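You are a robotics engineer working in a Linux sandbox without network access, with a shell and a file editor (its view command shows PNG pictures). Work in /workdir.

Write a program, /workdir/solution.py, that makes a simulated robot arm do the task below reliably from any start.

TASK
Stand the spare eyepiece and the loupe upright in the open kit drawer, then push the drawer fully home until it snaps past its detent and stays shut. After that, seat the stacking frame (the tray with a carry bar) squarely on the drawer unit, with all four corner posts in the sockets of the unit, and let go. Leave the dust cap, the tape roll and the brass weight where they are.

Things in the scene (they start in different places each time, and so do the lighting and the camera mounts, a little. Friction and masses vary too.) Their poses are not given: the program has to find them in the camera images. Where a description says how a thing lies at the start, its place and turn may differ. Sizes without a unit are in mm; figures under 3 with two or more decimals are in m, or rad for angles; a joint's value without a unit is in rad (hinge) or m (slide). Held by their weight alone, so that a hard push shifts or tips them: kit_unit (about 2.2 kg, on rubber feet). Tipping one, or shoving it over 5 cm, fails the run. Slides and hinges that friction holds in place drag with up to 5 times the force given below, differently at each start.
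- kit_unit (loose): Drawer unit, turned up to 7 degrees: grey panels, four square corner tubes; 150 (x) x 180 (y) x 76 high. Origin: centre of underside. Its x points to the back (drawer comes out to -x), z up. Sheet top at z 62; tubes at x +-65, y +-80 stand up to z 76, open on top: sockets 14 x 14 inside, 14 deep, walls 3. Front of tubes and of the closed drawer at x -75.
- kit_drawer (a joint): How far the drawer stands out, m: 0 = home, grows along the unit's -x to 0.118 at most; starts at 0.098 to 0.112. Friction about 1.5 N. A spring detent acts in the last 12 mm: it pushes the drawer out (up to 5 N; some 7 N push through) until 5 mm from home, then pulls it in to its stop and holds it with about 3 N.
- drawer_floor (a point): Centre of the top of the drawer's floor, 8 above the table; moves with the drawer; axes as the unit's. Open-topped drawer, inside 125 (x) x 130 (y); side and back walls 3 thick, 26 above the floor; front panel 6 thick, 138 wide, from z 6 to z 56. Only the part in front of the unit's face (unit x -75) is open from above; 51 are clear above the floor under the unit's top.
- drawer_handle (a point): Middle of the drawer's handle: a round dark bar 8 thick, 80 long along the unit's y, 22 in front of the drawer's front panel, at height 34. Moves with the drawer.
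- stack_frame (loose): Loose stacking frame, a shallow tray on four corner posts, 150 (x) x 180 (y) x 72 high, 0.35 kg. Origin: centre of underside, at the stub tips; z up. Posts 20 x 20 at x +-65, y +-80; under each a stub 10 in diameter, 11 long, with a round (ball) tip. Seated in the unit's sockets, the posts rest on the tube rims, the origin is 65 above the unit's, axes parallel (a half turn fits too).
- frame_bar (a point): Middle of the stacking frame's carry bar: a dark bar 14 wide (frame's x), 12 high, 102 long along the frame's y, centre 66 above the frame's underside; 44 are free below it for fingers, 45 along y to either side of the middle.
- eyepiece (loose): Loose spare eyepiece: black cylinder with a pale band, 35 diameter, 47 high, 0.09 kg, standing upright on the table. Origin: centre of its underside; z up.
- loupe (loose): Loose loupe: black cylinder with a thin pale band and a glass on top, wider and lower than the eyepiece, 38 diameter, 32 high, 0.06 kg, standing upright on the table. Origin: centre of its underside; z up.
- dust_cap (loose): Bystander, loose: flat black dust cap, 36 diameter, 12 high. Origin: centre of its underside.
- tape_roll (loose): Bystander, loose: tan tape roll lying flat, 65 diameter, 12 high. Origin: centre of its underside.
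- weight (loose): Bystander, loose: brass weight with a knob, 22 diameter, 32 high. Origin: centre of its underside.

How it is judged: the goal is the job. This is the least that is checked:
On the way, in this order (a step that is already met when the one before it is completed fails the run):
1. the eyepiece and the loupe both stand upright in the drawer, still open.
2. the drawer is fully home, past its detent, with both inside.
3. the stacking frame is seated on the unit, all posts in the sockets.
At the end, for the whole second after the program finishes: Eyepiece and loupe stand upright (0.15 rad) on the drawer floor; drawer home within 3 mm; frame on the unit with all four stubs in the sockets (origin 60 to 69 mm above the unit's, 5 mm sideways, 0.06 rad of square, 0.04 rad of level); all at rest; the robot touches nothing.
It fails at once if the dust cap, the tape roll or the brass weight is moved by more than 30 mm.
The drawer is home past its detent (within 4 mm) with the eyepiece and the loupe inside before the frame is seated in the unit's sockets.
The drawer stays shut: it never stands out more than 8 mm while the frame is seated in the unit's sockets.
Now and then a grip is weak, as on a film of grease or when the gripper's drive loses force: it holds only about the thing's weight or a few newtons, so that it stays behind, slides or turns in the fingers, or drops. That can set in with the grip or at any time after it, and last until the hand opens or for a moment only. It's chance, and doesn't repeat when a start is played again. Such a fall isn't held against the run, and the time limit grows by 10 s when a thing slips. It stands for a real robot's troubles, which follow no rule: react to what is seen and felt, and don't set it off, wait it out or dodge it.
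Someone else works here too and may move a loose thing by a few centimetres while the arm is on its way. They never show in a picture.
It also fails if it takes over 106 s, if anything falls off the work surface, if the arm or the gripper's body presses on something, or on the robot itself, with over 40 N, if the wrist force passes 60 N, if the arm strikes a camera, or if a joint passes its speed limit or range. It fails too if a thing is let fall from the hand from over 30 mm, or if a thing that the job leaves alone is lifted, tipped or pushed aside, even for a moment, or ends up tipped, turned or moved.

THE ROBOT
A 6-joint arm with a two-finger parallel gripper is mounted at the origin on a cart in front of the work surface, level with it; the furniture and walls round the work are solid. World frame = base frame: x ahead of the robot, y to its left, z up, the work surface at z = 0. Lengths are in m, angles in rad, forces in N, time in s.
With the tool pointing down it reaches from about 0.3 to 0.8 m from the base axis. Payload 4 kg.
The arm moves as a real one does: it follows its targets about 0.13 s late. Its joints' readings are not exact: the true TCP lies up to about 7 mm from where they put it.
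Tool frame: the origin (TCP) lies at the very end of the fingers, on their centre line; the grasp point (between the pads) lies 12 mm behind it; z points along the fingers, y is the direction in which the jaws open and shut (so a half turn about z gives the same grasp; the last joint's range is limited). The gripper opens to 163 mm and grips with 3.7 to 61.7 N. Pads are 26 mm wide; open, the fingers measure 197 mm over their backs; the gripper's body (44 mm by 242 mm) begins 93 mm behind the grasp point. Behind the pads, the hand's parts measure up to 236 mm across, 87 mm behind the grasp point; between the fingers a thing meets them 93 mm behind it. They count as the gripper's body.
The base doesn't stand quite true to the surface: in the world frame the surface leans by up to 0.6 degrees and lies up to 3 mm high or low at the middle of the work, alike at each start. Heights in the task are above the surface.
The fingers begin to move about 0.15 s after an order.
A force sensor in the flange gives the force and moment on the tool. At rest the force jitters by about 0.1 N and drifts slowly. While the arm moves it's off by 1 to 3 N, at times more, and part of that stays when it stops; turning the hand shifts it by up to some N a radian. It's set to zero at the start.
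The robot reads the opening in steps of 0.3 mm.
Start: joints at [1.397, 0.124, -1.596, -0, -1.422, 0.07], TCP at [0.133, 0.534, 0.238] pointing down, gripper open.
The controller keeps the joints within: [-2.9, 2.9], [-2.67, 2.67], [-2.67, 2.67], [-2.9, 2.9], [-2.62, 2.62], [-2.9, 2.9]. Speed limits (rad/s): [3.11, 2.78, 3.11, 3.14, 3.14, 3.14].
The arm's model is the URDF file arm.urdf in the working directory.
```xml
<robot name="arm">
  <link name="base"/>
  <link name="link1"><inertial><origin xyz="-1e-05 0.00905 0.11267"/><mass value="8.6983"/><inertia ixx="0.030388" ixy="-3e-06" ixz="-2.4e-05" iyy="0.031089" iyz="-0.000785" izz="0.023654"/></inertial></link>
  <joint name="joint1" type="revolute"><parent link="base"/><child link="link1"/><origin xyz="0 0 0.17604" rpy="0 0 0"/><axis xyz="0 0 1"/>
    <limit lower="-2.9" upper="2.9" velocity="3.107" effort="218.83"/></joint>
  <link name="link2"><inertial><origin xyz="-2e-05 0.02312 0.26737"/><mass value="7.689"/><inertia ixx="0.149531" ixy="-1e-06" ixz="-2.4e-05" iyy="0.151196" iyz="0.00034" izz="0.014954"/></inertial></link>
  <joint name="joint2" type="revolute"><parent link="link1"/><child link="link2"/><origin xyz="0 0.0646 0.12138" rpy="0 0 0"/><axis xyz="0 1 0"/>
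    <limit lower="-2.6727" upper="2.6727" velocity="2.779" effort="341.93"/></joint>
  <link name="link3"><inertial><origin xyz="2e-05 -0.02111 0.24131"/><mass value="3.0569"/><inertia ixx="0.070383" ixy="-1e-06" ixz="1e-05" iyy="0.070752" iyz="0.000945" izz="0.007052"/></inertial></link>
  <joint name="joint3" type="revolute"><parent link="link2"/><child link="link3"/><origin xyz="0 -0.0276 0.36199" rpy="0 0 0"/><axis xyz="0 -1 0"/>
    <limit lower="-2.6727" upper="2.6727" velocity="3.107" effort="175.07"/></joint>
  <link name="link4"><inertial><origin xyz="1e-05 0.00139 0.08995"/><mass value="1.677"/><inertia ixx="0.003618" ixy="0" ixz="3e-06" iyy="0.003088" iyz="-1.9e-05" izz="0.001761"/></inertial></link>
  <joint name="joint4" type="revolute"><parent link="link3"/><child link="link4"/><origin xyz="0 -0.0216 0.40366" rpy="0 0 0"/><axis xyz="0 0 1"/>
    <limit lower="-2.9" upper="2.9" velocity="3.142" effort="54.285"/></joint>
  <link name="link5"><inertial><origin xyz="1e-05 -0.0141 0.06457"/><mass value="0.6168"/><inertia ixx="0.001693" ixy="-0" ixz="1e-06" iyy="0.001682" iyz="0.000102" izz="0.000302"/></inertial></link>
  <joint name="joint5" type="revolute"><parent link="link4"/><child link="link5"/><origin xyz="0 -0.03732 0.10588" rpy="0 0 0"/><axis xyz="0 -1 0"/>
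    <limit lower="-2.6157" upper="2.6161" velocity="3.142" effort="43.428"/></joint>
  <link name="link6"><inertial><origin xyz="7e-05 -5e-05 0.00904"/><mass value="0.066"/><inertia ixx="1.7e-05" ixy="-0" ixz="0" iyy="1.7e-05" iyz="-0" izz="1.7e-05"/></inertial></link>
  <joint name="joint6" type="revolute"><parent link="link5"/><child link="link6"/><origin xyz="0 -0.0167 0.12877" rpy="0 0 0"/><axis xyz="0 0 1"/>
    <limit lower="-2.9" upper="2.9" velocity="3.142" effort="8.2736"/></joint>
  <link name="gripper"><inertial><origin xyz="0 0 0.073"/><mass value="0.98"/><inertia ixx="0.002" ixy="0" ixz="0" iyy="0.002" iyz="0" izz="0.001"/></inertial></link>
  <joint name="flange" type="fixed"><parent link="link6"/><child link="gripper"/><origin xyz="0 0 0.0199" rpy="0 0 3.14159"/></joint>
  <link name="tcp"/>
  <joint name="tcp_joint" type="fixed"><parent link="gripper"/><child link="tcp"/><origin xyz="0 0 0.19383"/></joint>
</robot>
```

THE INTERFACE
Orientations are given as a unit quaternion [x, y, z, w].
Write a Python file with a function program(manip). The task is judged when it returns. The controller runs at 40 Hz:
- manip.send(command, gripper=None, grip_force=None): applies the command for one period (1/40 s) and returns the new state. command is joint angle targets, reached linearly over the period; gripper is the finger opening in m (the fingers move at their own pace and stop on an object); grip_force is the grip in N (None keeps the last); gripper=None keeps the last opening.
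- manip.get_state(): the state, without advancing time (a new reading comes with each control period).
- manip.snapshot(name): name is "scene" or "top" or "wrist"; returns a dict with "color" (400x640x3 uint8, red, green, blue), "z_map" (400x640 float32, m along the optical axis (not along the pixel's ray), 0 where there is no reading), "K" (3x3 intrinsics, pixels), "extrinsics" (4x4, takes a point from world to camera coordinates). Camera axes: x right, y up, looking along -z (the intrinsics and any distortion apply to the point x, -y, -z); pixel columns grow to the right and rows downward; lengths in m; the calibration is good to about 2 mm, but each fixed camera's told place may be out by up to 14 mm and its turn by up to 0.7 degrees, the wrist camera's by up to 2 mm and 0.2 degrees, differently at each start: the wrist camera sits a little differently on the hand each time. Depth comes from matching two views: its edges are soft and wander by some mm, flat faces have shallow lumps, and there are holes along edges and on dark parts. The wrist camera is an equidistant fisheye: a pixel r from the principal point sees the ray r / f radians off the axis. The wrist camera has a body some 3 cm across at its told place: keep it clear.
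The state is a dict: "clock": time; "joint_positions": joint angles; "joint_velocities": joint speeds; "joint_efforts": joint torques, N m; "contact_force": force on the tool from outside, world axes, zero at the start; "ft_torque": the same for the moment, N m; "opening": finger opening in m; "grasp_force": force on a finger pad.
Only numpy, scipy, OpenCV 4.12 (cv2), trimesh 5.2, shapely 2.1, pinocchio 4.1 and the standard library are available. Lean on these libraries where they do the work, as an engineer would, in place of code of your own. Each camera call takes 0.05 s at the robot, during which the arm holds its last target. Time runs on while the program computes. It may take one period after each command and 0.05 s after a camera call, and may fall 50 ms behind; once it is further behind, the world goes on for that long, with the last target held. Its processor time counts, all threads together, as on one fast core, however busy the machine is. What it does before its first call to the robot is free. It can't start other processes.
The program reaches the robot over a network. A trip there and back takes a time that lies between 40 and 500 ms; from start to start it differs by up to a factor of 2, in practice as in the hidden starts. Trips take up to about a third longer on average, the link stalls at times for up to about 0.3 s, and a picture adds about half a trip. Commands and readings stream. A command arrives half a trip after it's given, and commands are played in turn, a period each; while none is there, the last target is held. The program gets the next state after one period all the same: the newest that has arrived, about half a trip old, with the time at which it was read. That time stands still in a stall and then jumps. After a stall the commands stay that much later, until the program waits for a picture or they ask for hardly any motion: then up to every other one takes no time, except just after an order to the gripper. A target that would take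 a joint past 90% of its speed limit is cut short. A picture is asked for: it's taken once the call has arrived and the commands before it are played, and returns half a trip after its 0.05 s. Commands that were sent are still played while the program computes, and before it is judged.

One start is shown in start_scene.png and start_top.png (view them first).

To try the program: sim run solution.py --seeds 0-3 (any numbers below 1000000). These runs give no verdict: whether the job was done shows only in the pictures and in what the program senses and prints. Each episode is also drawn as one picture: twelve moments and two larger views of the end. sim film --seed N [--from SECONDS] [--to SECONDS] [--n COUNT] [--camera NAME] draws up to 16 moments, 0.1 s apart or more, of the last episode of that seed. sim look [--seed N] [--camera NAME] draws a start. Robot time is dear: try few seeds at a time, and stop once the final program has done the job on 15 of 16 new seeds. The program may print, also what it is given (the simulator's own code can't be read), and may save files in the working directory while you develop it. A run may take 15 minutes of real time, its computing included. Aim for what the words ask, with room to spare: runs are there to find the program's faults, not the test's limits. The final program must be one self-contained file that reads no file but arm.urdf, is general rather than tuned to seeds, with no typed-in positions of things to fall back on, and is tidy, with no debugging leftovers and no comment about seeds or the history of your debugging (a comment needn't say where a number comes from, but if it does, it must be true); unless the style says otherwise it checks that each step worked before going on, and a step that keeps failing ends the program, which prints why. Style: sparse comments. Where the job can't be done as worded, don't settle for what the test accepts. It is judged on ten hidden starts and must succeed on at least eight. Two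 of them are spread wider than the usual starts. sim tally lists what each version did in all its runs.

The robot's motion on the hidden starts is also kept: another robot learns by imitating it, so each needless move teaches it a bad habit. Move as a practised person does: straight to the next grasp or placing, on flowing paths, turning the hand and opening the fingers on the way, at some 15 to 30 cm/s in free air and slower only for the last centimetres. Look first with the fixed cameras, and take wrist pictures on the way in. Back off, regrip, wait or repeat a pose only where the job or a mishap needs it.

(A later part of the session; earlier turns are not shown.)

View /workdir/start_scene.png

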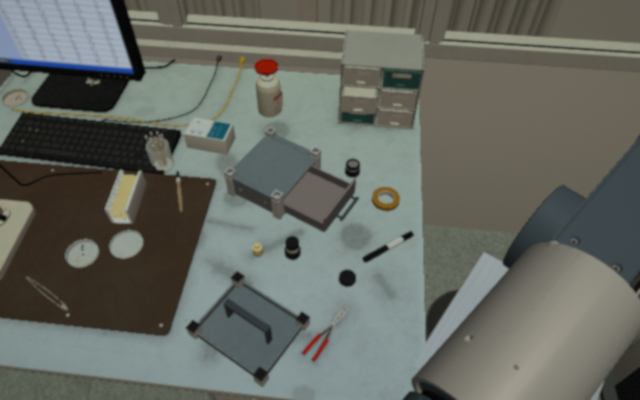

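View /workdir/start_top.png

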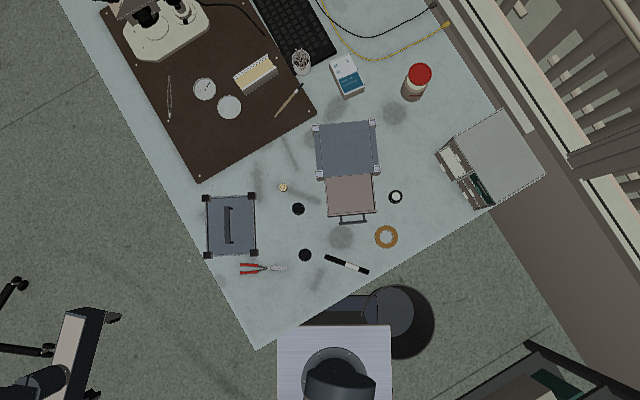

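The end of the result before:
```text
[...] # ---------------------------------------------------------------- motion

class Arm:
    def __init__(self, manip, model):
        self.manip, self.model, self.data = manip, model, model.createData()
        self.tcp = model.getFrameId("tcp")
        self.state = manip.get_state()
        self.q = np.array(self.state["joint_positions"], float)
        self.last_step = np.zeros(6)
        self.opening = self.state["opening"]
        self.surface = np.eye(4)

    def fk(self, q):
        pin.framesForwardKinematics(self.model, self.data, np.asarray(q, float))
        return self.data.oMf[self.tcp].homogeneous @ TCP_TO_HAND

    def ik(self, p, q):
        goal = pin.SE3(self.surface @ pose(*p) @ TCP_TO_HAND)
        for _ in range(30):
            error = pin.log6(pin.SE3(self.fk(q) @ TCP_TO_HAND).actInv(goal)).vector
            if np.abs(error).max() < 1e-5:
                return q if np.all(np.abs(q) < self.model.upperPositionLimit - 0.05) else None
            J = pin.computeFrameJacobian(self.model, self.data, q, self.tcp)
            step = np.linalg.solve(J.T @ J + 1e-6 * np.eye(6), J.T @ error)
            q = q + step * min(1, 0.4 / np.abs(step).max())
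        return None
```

View /workdir/pics/film_49_103.png

```bash
cd /workdir && cat solution.py | sed -n 620,1253p | head -c 29000
```

```bash
cd /workdir && cat solution.py | sed -n 620,1253p | tail -c +29001
```

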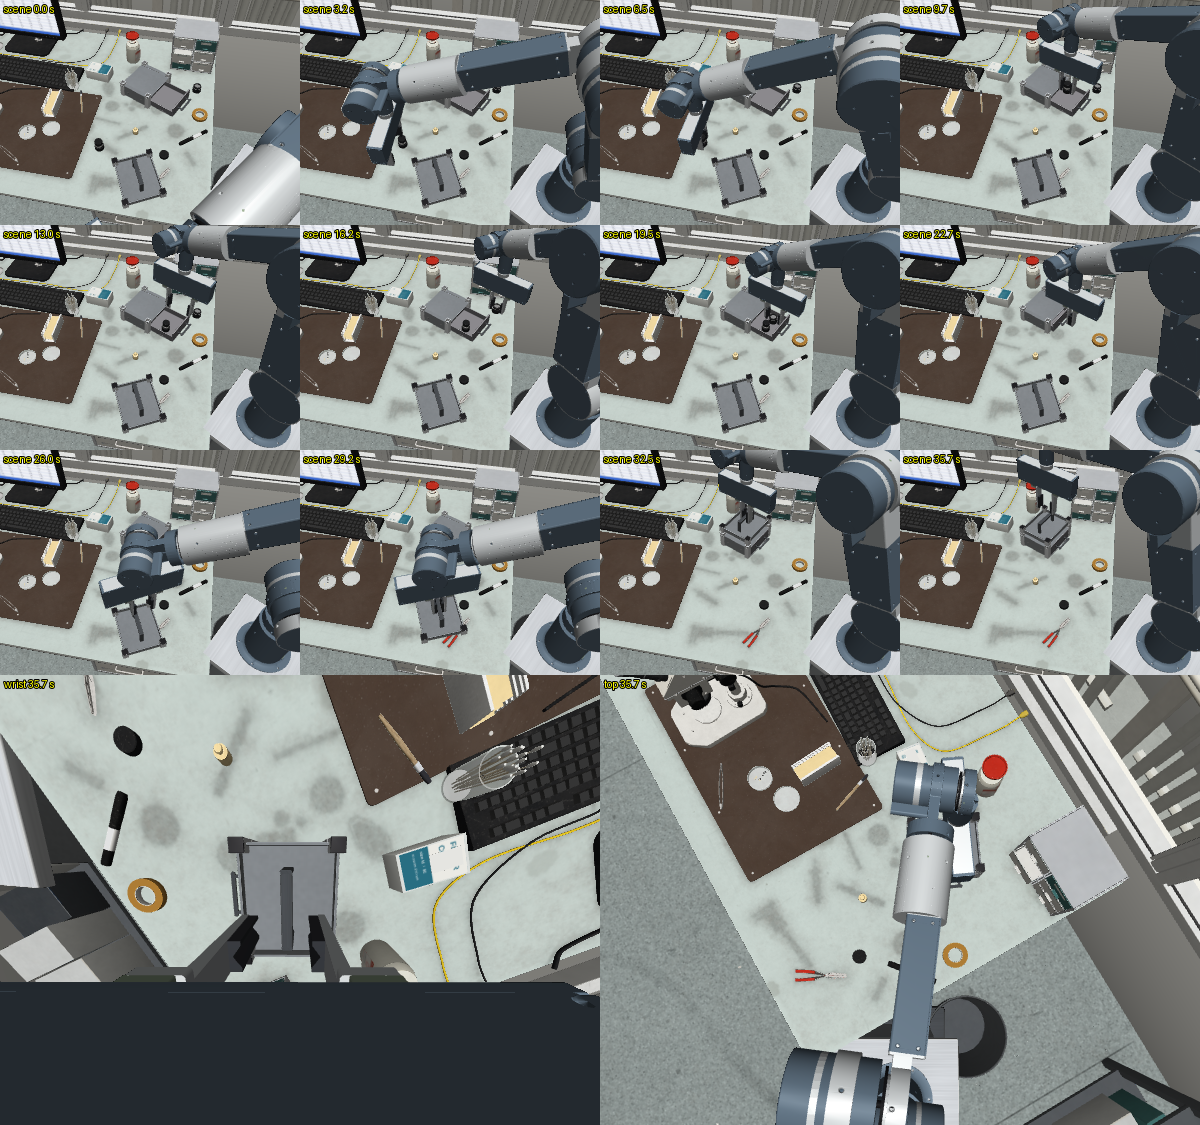

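```text
        return None

    def reaches(self, p):
        """Whether the arm gets to p along a straight line."""
        q = self.q
        for between in np.linspace(self.target(), p, 6)[1:]:
            q = self.ik(between, q)
            if q is None:
                return False
        return abs(q[5]) < 2.7 and abs(q[4]) > 0.4

    def target(self):
        return coords(inv(self.surface) @ self.fk(self.q))

    def measured(self):
        return coords(inv(self.surface) @ self.fk(self.state["joint_positions"]))

    def outline(self):
        """Joint origins and TCP."""
        tcp = self.fk(self.q)[:3, 3]
        return np.array([joint.translation for joint in self.data.oMi] + [tcp])

    def force(self):
        return np.array(self.state["contact_force"])

    def step(self, q):
        self.q, self.last_step = q, q - self.q
        self.state = self.manip.send(q, gripper=self.opening, grip_force=GRIP)

    def hold(self, seconds, until=lambda: False):
        for _ in range(round(seconds / DT)):
            self.step(self.q)
            if until():
                return True
        return False

    def follow(self, legs, guard=lambda: False, blend=0.5):
        """Run through legs (pose, speed[, opening]) with rounded corners. False if the guard stopped it."""
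        knots, times = [self.target()], [0.0]
        for p, speed, *_ in legs:
            change = p - knots[-1]
            times.append(times[-1] + max(np.linalg.norm(change[:3]) / speed, np.linalg.norm(change[3:]) / TURN_RATE, 1e-3))
            knots.append(p)
        t = np.arange(DT - blend / 2, times[-1] + blend / 2, DT)
        window = np.hanning(round(blend / DT) + 1)
        spread = t[:, None] + np.linspace(-blend / 2, blend / 2, len(window))
        path = np.array([np.interp(spread, times, k) @ window / window.sum() for k in np.transpose(knots)]).T
        for now, p in zip(t, path):
            leg = legs[np.searchsorted(times[1:-1], now)]
            if len(leg) > 2:
                self.opening = leg[2]
            q = self.ik(p, self.q)
            if q is None:
                raise Failure("the way leads out of the arm's reach")
            periods = int(np.max(np.abs(q - self.q) / self.model.velocityLimit) / (0.6 * DT)) + 1
            for between in np.linspace(self.q, q, periods + 1)[1:]:
                self.step(between)
            if guard():
                return False
        return True

    def brake(self):
        for step in np.outer(np.linspace(1, 0, 9)[1:], self.last_step):
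            self.step(self.q + step)

    def probe(self, legs, upward, sideways=22, guard=lambda: False):
        """Follow legs unless the force rises by one of the limits or the guard fires; then return to where that was felt."""
        rest = self.force()

        def stop():
            rise = self.force() - rest
            return rise[2] > upward or np.hypot(*rise[:2]) > sideways or guard()

        if self.follow(legs, stop):
            return True
        self.follow([(self.measured(), 2 * FAST)], blend=0.1)
        return False

    def holds(self, width):
        return self.state["opening"] > 0.6 * width

    def grip_weak(self):
        return self.state["grasp_force"] < 0.7 * GRIP

    def close(self, width):
        """Close the fingers; True if they hold something about that wide, and firmly."""
        self.opening = 0.0
        recent = [np.inf] * 3

        def settled():
            recent.append(self.state["opening"])
            return not self.holds(width) or (not self.grip_weak() and abs(recent[-1] - recent[-3]) < 0.0004)

        return self.hold(1.5, settled) and -0.0075 < self.state["opening"] - width < 0.005

    def release(self, opening):
        self.opening = opening
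        self.hold(0.25)


# ---------------------------------------------------------------- the job

class Job:
    def __init__(self, manip, model):
        self.manip, self.arm = manip, Arm(manip, model)
        top = View(manip.snapshot("top"))
        self.mount = self.calibrate_mount()
        self.map = Obstacles(top, self.arm.outline())
        self.registered = False
        centre = pose(MID_REACH, 0)
        self.unit, unit_share = match_tops(top, UNIT_TOPS, centre, 0.36, range(-16, 17, 4), 0.005)
        self.frame, frame_share = match_tops(top, FRAME_TOPS, centre, 0.42, range(-90, 90, 9), 0.005)
        if min(unit_share, frame_share) < 0.3:
            raise Failure("the top camera does not show both the unit and the frame")
        self.stands_out = 0.105  # middle of its starting range, until the wrist camera measures it
        self.width = self.lost_at = None
        self.back_off = np.zeros(6)
        self.draw_known()

        self.candidates, self.poses, self.stowed = {}, {}, {}
        for item in (EYEPIECE, LOUPE):
            found = [pose(*xy) for xy in spot_from_above(top, item)]
            found = [T for T in found if all(np.any(np.abs((inv(box) @ T)[:2, 3]) > (0.08, 0.095))
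                                             for box in (self.unit, self.frame))]
            if not found:
                raise Failure(f"the top camera does not show the {item.name}")
            self.poses[item], *self.candidates[item] = found

    def calibrate_mount(self):
        """The wrist camera's pose in the hand frame, centred between the pads that it sees."""
        shot = self.manip.snapshot("wrist")
        mount = inv(self.arm.fk(self.arm.q)) @ inv(np.asarray(shot["extrinsics"], float))
        rays = pixel_rays(shot["K"], shot["z_map"].shape, True)
        x, y, z = apply(mount, (rays * shot["z_map"][..., None]).reshape(-1, 3)).T
        face = (np.abs(x) < 0.006) & (z > 0.015) & (z < 0.05) & (np.abs(np.abs(y) - self.arm.opening / 2) < 0.005)
        sides = [y[face & (y * side > 0)] for side in (1, -1)]
        if min(map(len, sides)) < 50:
            return mount
        return pose(y=-np.mean([np.median(side) for side in sides])) @ mount

    def draw_known(self):
        """Draw the frame, the unit and the drawer on the map: their thin parts hardly show in depth."""
        if self.frame is not None:
            self.map.draw(self.frame, [(z, rect) for z, _, rects in FRAME_TOPS for rect in rects])
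        front = UNIT_FACE - self.stands_out
        self.map.draw(self.unit, [(z, rect) for z, _, rects in UNIT_TOPS for rect in rects] + [
            (WALL_Z, (front / 2, 0.0665, front / 2, 0.0015)), (WALL_Z, (front / 2, -0.0665, front / 2, 0.0015)),
            (PANEL_Z, (front + PANEL / 2, 0, PANEL / 2, 0.069)),
            (HANDLE_Z + HANDLE_R, (HANDLE_X - self.stands_out, 0, HANDLE_R, 0.04))])

    def look(self, update_map=True):
        shot = self.manip.snapshot("wrist")
        self.arm.state = self.manip.get_state()
        view = View(shot, self.arm.surface, self.mount, self.arm.state["opening"])
        self.arm.surface = view.surface
        if update_map:
            heights = view.heights()
            if not self.registered:
                shift = pose(*self.map.register(heights))
                self.unit, self.frame = shift @ self.unit, shift @ self.frame
                self.poses = {item: shift @ T for item, T in self.poses.items()}
                self.registered = True
            self.map.update(heights)
        return view

    def see_unit(self, view):
        unit = find_unit(view, self.unit)
        if unit is not None:
            self.unit = unit
        return unit is not None

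    def see_drawer(self, view):
        stands_out = find_drawer(view, self.unit) if self.see_unit(view) else None
        if stands_out is not None:
            self.stands_out = stands_out
        return stands_out is not None

    def search(self, find):
        """Look for a lost thing from higher up, over where it was lost and then to either side."""
        near, yaw = self.lost_at[:2], self.arm.target()[3]
        for back in (0.09, -0.08, 0.24):
            p = coords(pose(*near, 0.17, yaw) @ pose(x=-back))
            if self.arm.reaches(p):
                self.travel(p)
                found = find(self.look(), near)
                if found is not None:
                    return found
        return None

    def retry(self, step):
        for _ in range(ATTEMPTS):
            try:
                return step()
            except Mishap as mishap:
                reason = mishap
                print(f"{self.arm.state['clock']:.1f} s: {mishap}")
        raise Failure(f"giving up after {ATTEMPTS} attempts: {reason}")

    # -- getting about

    @cache
    def hand_points(self, opening=None):
        """Points on the hand and wrist; without an opening, the fingers are left out."""
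        camera = self.mount[:3, 3]
        parts = [box_points((-0.022, -0.121, 0.099), (0.022, 0.121, 0.15), (4, 21, 2)),
                 box_points(camera - 0.02, camera + 0.02, (4, 4, 2)),
                 box_points((-0.05, -0.05, 0.18), (0.05, 0.05, 0.27), (5, 5, 3)),
                 box_points((-0.1, -0.1, 0.29), (0.1, 0.1, 0.4), (7, 7, 2))]
        if opening is not None:
            finger = box_points((-0.013, opening / 2, 0), (0.013, opening / 2 + FINGER, 0.09), (6, 4, 7))
            parts += [finger, finger * [1, -1, 1]]
        return np.vstack(parts)

    def route(self, goal, opening=None, load=None):
        """Legs of a taut arch over the obstacles that ends at the goal, or as little above it as is safe."""
        start, self.back_off = self.arm.target() + self.back_off, np.zeros(6)
        parts = [self.hand_points(round(self.arm.state["opening"], 3))]
        if load is not None:
            parts.append(load)
        if opening is not None:
            parts.append(self.hand_points(opening))
        points, margin = np.vstack(parts), (12 if load is None else 7)
        s = np.linspace(0, 1, 25)
        line = start + s[:, None] * (goal - start)
        for p in line:
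            placed = apply(pose(*p), points)
            # Loose things may have been moved and get a wider berth than the tall fixtures.
            gap = min(self.map.gap(placed, margin, TUBE_Z), self.map.gap(placed, 6 if self.registered else 12))
            p[2] += max(0, 0.02 - gap)
        hull = ConvexHull(np.vstack([np.c_[s, line[:, 2]], [[0, -1], [1, -1]]]))
        arch = line[sorted(k for k in hull.vertices if k < len(s))]
        grip = () if opening is None else (opening,)
        lift = [(start, SLOW), (raised(start, min(0.02, arch[0, 2] - start[2])), SLOW), (arch[0], 0.2)]
        return lift + [(p, FAST, *grip) for p in arch[1:]]

    def travel(self, goal, opening=None):
        if not self.arm.probe(self.route(goal, opening), 35, sideways=35):
            raise Failure("the hand ran into something")

    def carry(self, goal, width, load, from_rest):
        """False if the load is lost on the way; the place where that was felt is then in lost_at.
        If the grip goes weak as the load leaves its rest, it is put back and gripped again."""
        arm, start = self.arm, self.arm.target()

        def trouble():
            return not arm.holds(width) or (from_rest and arm.grip_weak() and arm.target()[2] < start[2] + 0.015)

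        for _ in range(ATTEMPTS):
            if arm.follow(self.route(goal, load=load), trouble):
                return True
            self.lost_at = arm.measured()
            if not arm.holds(width):
                arm.brake()
                break
            print(f"{arm.state['clock']:.1f} s: the grip is weak, gripping again")
            arm.follow([(start, SLOW)], blend=0.3)
            arm.release(width + 0.012)
            arm.hold(0.5, lambda: arm.state["opening"] > width + 0.004)
            if not arm.close(width):
                arm.release(width + 0.016)
                break
        return False

    def best_turn(self, hand_pose, turns):
        """Of equivalent turns, the one at which hand_pose(turn) is in reach, has room and takes least turning."""
        now, points = self.arm.target(), self.hand_points()
        costs = {turn: abs(coords(hand_pose(turn))[3] - now[3]) - 300 * self.map.room(apply(hand_pose(turn), points))
                 for turn in turns if self.arm.reaches(coords(hand_pose(turn)))}
        if not costs:
            raise Failure("a place is out of the arm's reach")
        return min(costs, key=costs.get)

    def crosswise(self, x, y, z):
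        """Hand pose at a point in the unit's frame, with the jaws along the drawer's travel."""
        turn = self.best_turn(lambda turn: self.unit @ pose(x, y, z, turn), (np.pi / 2, -np.pi / 2))
        return self.unit @ pose(x, y, z, turn)

    # -- eyepiece and loupe

    def erase(self, item, T):
        """Take the cylinder, with the soft edge of its depth image, off the map."""
        self.map.stamp(apply(T, item.rims(0.008 if tilt(T) < UPRIGHT else 0.005)), 0)
        self.draw_known()

    def mark(self, item, T):
        rims = apply(T, item.rims())
        self.map.stamp(rims, rims[:, 2].max())

    def grasps(self, item, T):
        """Hand poses on the cylinder as (pose, width there, cost). One that has fallen over is best
        taken with the hand leaning towards its top, ready to stand it up."""
        yaws = [self.arm.target()[3], *(coords(self.unit)[3] + np.radians(np.arange(0, 360, 10)))]
        centre, axis, width = (T @ pose(z=item.height / 2))[:3, 3], T[:3, 2], 2 * item.radius
        if tilt(T) < UPRIGHT:
            return [(pose(*T[:2, 3], T[2, 3] + z, yaw), width, cost) for yaw in yaws for z, cost in ((0.007, 0), (0.016, 6))]
        heading, grasps = np.arctan2(axis[1], axis[0]), []
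        if axis[2] < -0.95:
            yaws, shifts = yaws[::2], [0]
        else:
            yaws, shifts = [heading, heading + np.pi], [0, -0.008, 0.008]
            grasps = [(pose(*centre[:2], centre[2] - depth, heading + side * np.pi / 2), item.height, 9)
                      for side in (1, -1) for depth in (0.009, 0.004)]
            # Close to a wall, one finger may come down on the cylinder's flank and roll it aside.
            grasps += [(pose(*centre + shift * axis, yaw) @ pose(y=aside, z=-0.007), width, 1200 * abs(aside))
                       for yaw, shift, aside in product(yaws, shifts, (0.005, -0.005, 0.011, -0.011))]
        for yaw, shift, pitch, depth in product(yaws, shifts, np.linspace(-0.78, 0.78, 7), (0.011, 0.005)):
            G = pose(*centre + shift * axis, yaw, pitch) @ pose(z=0.006 * abs(pitch) - depth)
            grasps.append((G, width, 100 * abs(shift) - 200 * depth - 20 * G[:3, 2] @ axis))
        return grasps

    def plan_grasp(self, item, T):
        """The grasp with room to spare and little turning: hand pose, width, opening and room."""
        now, onward = self.arm.target()[3], coords(self.unit)[3] + np.pi / 2
        self.erase(item, T)
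        plans = []
        for G, width, cost in self.grasps(item, T):
            p = coords(G)
            cost += abs(p[3] - now) + 0.7 * min(abs(p[3] - onward), abs(p[3] - onward + np.pi))
            for spare, penalty in ((0.026, 0), (0.016, 0.7), (0.009, 4)):
                room = self.map.room(apply(G, self.hand_points(width + spare)))
                cramped = (max(0.012 - room, 0) / 0.004) ** 2 + 100 * (room < 0)
                plans.append((cost + penalty + cramped, p, width, width + spare, room))
        self.mark(item, T)
        for _, p, *rest in sorted(plans, key=lambda plan: plan[0]):
            if self.arm.reaches(p) and self.arm.reaches(hover(p)):
                return p, *rest
        raise Failure(f"the {item.name} is out of reach")

    def find_anyhow(self, view, item, near, reach):
        others = [T[:2, 3] for other, T in self.poses.items() if other is not item and T is not None]
        T = find_fallen(view, item, near, reach, others)
        if T is None or abs(T[2, 2]) < 0.95:
            return T
        x, y, z = (T @ pose(z=item.height / 2))[:3, 3]
        T = pose(x, y, max(z - item.height / 2, 0))
        return T if top_is_up(view, item, T) else T @ pose(z=item.height, pitch=np.pi)

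    def locate(self, item):
        """Come over the cylinder and return its pose."""
        for _ in range(ATTEMPTS):
            if self.poses[item] is None:
                self.poses[item] = self.search(lambda view, near: self.find_anyhow(view, item, near, 0.3))
            if self.poses[item] is None:
                if not self.candidates[item]:
                    raise Failure(f"the {item.name} is nowhere to be seen")
                self.poses[item] = self.candidates[item].pop(0)
            grasp, _, opening, _ = self.plan_grasp(item, self.poses[item])
            # Fingers held wide leave the cylinder in sight even if it has been moved.
            wide = self.hand_points(VIEWING_OPENING)
            fits = self.map.gap(apply(pose(*hover(grasp)), wide), 6) > -0.015
            self.travel(hover(grasp), VIEWING_OPENING if fits else opening)
            self.erase(item, self.poses[item])
            view = self.look()
            self.see_unit(view)
            guess = self.poses[item]
            T = find_standing(view, item, guess, 0.07) if tilt(guess) < UPRIGHT else None
            if T is None:
                T = self.find_anyhow(view, item, guess[:2, 3], 0.1)
            self.poses[item], self.lost_at = T, grasp
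            if T is not None and (tilt(T) < UPRIGHT or distance(T, guess) < 0.005):
                self.candidates[item] = []
                return T
        raise Failure(f"the {item.name} does not come to rest in sight")

    def take(self, item, T):
        """Grasp a cylinder; returns its pose in the hand. If it is hemmed in in the drawer, the other comes out first."""
        grasp, self.width, opening, room = self.plan_grasp(item, T)
        if room < 0:
            if not (self.stowed and self.in_drawer(T)):
                raise Failure(f"there is no room to grasp the {item.name}")
            other, _ = self.stowed.popitem()
            self.set_aside(other, self.take(other, self.locate(other)), from_rest=True)
        self.erase(item, T)
        now, points = self.arm.target(), self.hand_points(opening)
        above = raised(grasp, item.height + 0.012)
        way = np.linspace(now, above, 5)[1:]
        if min(self.map.gap(apply(pose(*p), points), 2) for p in way) < 0.008:
            above[2] = now[2]
        legs = [(above, 0.2, opening), (raised(grasp, 0.025), 0.14), (grasp, SLOW)]
        if not self.arm.probe(legs, 12):
            self.mark(item, T)
            raise Mishap(f"the fingers touched something on the way down to the {item.name}")
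        if not self.arm.close(self.width):
            self.mark(item, T)
            self.arm.release(opening)
            raise Mishap(f"no firm grip on the {item.name}")
        held = inv(pose(*grasp)) @ T
        if abs(held[1, 2]) > 0.5:
            return held
        return pose(held[0, 3], 0, held[2, 3], pitch=np.arctan2(held[0, 2], held[2, 2]))

    def carry_cylinder(self, item, held, goal, from_rest):
        """Carry it to the goal and look; returns the view and how it lies in the hand now."""
        if self.carry(goal, self.width, apply(held, item.rims()), from_rest):
            view = self.look(update_map=False)
            self.lost_at = self.arm.target()
            if self.arm.holds(self.width):
                seen = find_in_hand(view, item, held) if abs(held[1, 2]) < 0.5 else None
                return view, held if seen is None else seen
        if distance(pose(*self.lost_at), self.poses[item]) > 0.04:
            self.poses[item] = None
        self.stowed = {other: T for other, T in self.stowed.items() if distance(pose(*self.lost_at), self.unit @ T) > 0.13}
        raise Mishap(f"the {item.name} slipped out of the fingers")

    def put(self, item, held, T, spare):
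        """Lower the held cylinder to the pose T and open the fingers."""
        arm, down = self.arm, coords(T @ inv(held))
        self.poses[item] = T
        above = raised(down, 0.055)
        if np.abs(above - arm.target())[:2].max() > 0.008 or tilt(pose(*down)) > 0.1:
            above[2] = arm.target()[2]
        if not arm.probe([(above, 0.14), (raised(down, 0.012), 0.12), (down, 0.05)], 9, guard=arm.grip_weak):
            arm.hold(0.3)
            if arm.holds(self.width):
                arm.probe([(down, 0.05)], 6, guard=lambda: not arm.holds(self.width))
            if arm.holds(self.width) and arm.target()[2] > down[2] + 0.024:
                self.set_aside(item, held)
        arm.release(self.width + spare)

    def set_aside(self, item, held, from_rest=False):
        """Put the held cylinder on a clear part of the bench, standing if the hand can lean that far,
        else lying. This always ends the attempt."""
        def resting(xy, yaw):
            lean = np.arctan2(held[0, 2], held[2, 2])
            if abs(held[1, 2]) > 0.5:
                turn = pose(yaw=np.copysign(np.pi / 2, held[1, 2]), pitch=np.pi / 2)
            else:
                turn = pose(pitch=0 if abs(lean) < MAX_LEAN else np.copysign(np.pi / 2, lean))
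            return pose(*xy, item.radius if tilt(turn) > 1 else item.height / 2, yaw) @ turn @ pose(z=-item.height / 2)

        now, points = self.arm.target(), self.hand_points(self.width + 0.02)
        for xy, turn in product(self.map.free_places(now[:2])[:40], (0, 0.5, -0.5, 1, -1, 1.6, -1.6, 2.3, -2.3, np.pi)):
            G = resting(xy, now[3] + turn) @ inv(held)
            if self.map.room(apply(pose(z=0.004) @ G, points)) > 0.008 and self.arm.reaches(coords(G)):
                _, held = self.carry_cylinder(item, held, raised(coords(G), 0.03), from_rest)
                self.put(item, held, resting(xy, now[3] + turn), 0.02)
                self.mark(item, self.poses[item])
                raise Mishap(f"the {item.name} had to be set down and taken afresh")
        raise Failure(f"there is no clear place to set the {item.name} down")

    def in_drawer(self, T):
        x, y, _ = (inv(self.unit) @ T)[:3, 3]
        return UNIT_FACE - self.stands_out < x < 0 and abs(y) < 0.065

    def accept(self, item, T):
        """Count the cylinder as stowed if it stands on the drawer's floor and leaves room for the other."""
        x, y, z = (inv(self.unit) @ T)[:3, 3]
        if self.in_drawer(T) and tilt(T) < UPRIGHT and abs(z - DRAWER_FLOOR_Z) < 0.004 and (self.stowed or abs(y) > 0.017):
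            self.stowed[item] = pose(x, y, DRAWER_FLOOR_Z)
            self.poses[item] = T
            self.mark(item, T)
        return item in self.stowed

    def next_item(self):
        """First what is out of place in the drawer, then what was dropped, then from left to right."""
        def rank(item):
            T = self.poses[item]
            return (1, 0) if T is None else (0 if self.in_drawer(T) else 2, -T[1, 3])

        return min((item for item in self.poses if item not in self.stowed), key=rank)

    def stow(self, item):
        T = self.locate(item)
        if self.accept(item, T):
            return
        held = self.take(item, T)
        if tilt(held) > 0.3:
            self.set_aside(item, held, from_rest=True)
        side = np.copysign(1, -next(iter(self.stowed.values()))[1, 3] if self.stowed else (inv(self.unit) @ T)[1, 3])

        def slot(z):
            return self.crosswise(UNIT_FACE - (self.stands_out - PANEL) / 2, side * SLOT_Y, z)

        view, held = self.carry_cylinder(item, held, coords(slot(PANEL_Z + 0.02)), from_rest=True)
        if not self.see_drawer(view) or tilt(held) > 0.3:
            self.set_aside(item, held)
        if self.stands_out < OPEN:
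            raise Failure("the drawer is not open far enough")
        self.draw_known()
        spot = slot(DRAWER_FLOOR_Z)
        self.put(item, held, spot, np.clip((self.stands_out - PANEL) / 2 - item.radius - FINGER, 0.008, 0.014))
        T = find_standing(self.look(update_map=False), item, spot, 0.025)
        if T is None or not self.accept(item, T):
            self.mark(item, spot)
            raise Mishap(f"the {item.name} is not standing in its place in the drawer")

    # -- drawer

    def pusher(self, stands_out, z):
        """Hand pose at which the back of a closed finger touches the handle."""
        return coords(self.crosswise(HANDLE_X - HANDLE_R - FINGERTIP - stands_out, 0, z))

    def shut_drawer(self):
        arm, gap = self.arm, 0.014
        self.travel(self.pusher(self.stands_out + gap, 0.06), 0.0)
        view = self.look()
        if not self.see_drawer(view):
            raise Mishap("the drawer is not in sight")
        if self.stands_out > OPEN:
            self.stowed = {item: T for item, T in self.stowed.items()
                           if find_standing(view, item, self.unit @ T, 0.025) is not None}
            if len(self.stowed) < 2:
                raise Mishap("something no longer stands in the drawer")

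        home, back = self.pusher(0, HANDLE_Z - 0.012), -np.append(self.unit[:3, 0], np.zeros(3))
        before, touching = home + (self.stands_out + gap) * back, max(self.stands_out - 0.003, 0)
        above = np.array([*before[:2], max(arm.target()[2] - 0.015, 0.055), *before[3:]])
        legs = [(above, 0.15), (before, 0.13), (home + touching * back, 0.06),
                (home + min(0.015, touching) * back, 0.13), (home - PRESS * back, 0.035)]
        self.back_off = raised(0.008 * back, 0.008)
        for _ in range(3):
            pushed = arm.probe(legs, 16, sideways=28)
            arm.hold(0.2)
            if not self.see_drawer(self.look()):
                raise Mishap("the drawer is not in sight")
            if self.stands_out < 0.0015:
                return
            if not pushed:
                break
            legs = [(arm.target() - (self.stands_out + 0.001) * back, 0.03)]
        raise Mishap(f"the drawer still stands out {1000 * self.stands_out:.0f} mm")

    def fill_and_shut(self):
        while len(self.stowed) < 2:
            self.stow(self.next_item())
        self.shut_drawer()

    # -- stacking frame

    def bar_grasp(self):
        """Hand pose on the carry bar, leaning with the frame as far as the arm allows."""
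        def grasp(turn, share):
            p = coords(self.frame @ pose(z=BAR_Z - 0.006, yaw=turn))
            return pose(*p[:4], *share * p[4:]) @ pose(z=-BAR_DEPTH)

        for share in (1, 0.8, 0.6, 0.4, 0):
            turns = [turn for turn in (np.pi / 2, -np.pi / 2) if self.arm.reaches(coords(grasp(turn, share)))
                     and self.map.room(apply(grasp(turn, share), self.hand_points())) > 0]
            if turns:
                return grasp(self.best_turn(lambda turn: grasp(turn, share), turns), share)
        raise Failure("the frame's bar is out of reach")

    def locate_frame(self, opening):
        """Come over the frame and find it."""
        for _ in range(3):
            if self.frame is None:
                self.frame = self.search(find_fallen_frame)
            if self.frame is None:
                break
            self.draw_known()
            self.lost_at = coords(self.bar_grasp() @ pose(z=0.065))
            self.travel(self.lost_at, opening)
            self.frame = find_frame(self.look(), self.frame, 0.066, range(-30, 31, 3))
            if self.frame is not None:
                return
        raise Failure("the frame is nowhere to be seen the right way up")

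    def seated(self):
        x, y, z, yaw, *_ = coords(inv(self.unit) @ self.frame)
        return np.hypot(x, y) < 0.0045 and abs(z - SEATED_Z) < 0.0025 and abs(np.sin(yaw)) < 0.05 and tilt(self.frame) < 0.025

    def take_frame(self, opening):
        """Grasp the bar; returns the frame's pose in the hand, squared by the pads."""
        grasp = self.bar_grasp()
        if not self.arm.probe([(coords(grasp @ pose(z=0.045)), 0.15), (coords(grasp), SLOW)], 12):
            raise Mishap("the fingers touched something on the way down to the frame's bar")
        if not self.arm.close(BAR_WIDTH):
            self.arm.release(opening)
            raise Mishap("no firm grip on the frame's bar")
        side = np.sign((inv(grasp) @ self.frame)[1, 0])
        return pose(z=BAR_DEPTH + 0.006 - BAR_Z, yaw=side * np.pi / 2)

    def stack_frame(self):
        opening = BAR_WIDTH + 0.036
        self.locate_frame(opening)
        if self.seated():
            return
        held = self.take_frame(opening)
        underside = box_points((-0.075, -0.09, 0), (0.075, 0.09, 0), (11, 13, 1))
        origin, self.frame = self.frame, None
        if tilt(origin) < UPRIGHT:
            self.map.stamp(apply(origin, 1.08 * underside), 0.015)
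            self.draw_known()
        turn = self.best_turn(lambda turn: self.unit @ pose(z=SEATED_Z, yaw=turn) @ inv(held), (0, np.pi))

        def seat(x=0.0, z=0.0):
            return coords(self.unit @ pose(x, 0, SEATED_Z + z, turn) @ inv(held))

        # Held short of the unit, the frame leaves the far sockets in sight.
        for attempt, short in enumerate((0.075, 0.09, 0.08, 0.11)):
            if not self.carry(seat(-short, 0.03), BAR_WIDTH, apply
```

```text
(held, underside), from_rest=attempt == 0):
                break
            view = self.look(update_map=False)
            self.lost_at = self.arm.target()
            if not self.arm.holds(BAR_WIDTH):
                break
            frame = find_frame(view, level_on_tray(view, view.hand @ held), 0.03, [0])
            if frame is None or not self.see_unit(view):
                continue
            held = inv(view.hand) @ frame
            legs = [(seat(-short, 0.03), SLOW), (seat(z=0.028), 0.14), (seat(z=0.015), 0.05), (seat(), 0.03)]
            arrived = self.arm.probe(legs, 12, guard=lambda: not self.arm.holds(BAR_WIDTH))
            self.lost_at = self.arm.target()
            if not self.arm.holds(BAR_WIDTH):
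                break
            if arrived or self.arm.target()[2] < seat(z=0.005)[2]:
                self.arm.release(opening)
                view = self.look(update_map=False)
                self.frame = find_frame(view, view.hand @ held, 0.021, range(-6, 7, 3))
                if self.frame is None or not self.seated():
                    raise Mishap("the frame is not seated in the sockets")
                return
            print(f"{self.arm.state['clock']:.1f} s: the frame's stubs missed the sockets")
        else:
            raise Failure("the frame cannot be brought over the sockets")
        if distance(pose(*self.lost_at), origin) < 0.04:
            self.frame = origin
        raise Mishap("the frame slipped out of the fingers")

    def run(self):
        self.retry(self.fill_and_shut)
        self.retry(self.stack_frame)
        self.arm.follow([(raised(self.arm.target(), 0.07), 0.18)])
        x, y, z = 1000 * (inv(self.unit) @ self.frame)[:3, 3]
        print(f"Done: eyepiece and loupe stowed, drawer {1000 * self.stands_out:.1f} mm from home, "
              f"frame seated {z:.1f} mm up and {np.hypot(x, y):.1f} mm off centre.")


def program(manip):
    model = pin.buildModelFromUrdf("arm.urdf")
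    try:
        Job(manip, model).run()
    except Failure as failure:
        print(f"Stopped: {failure}")
```

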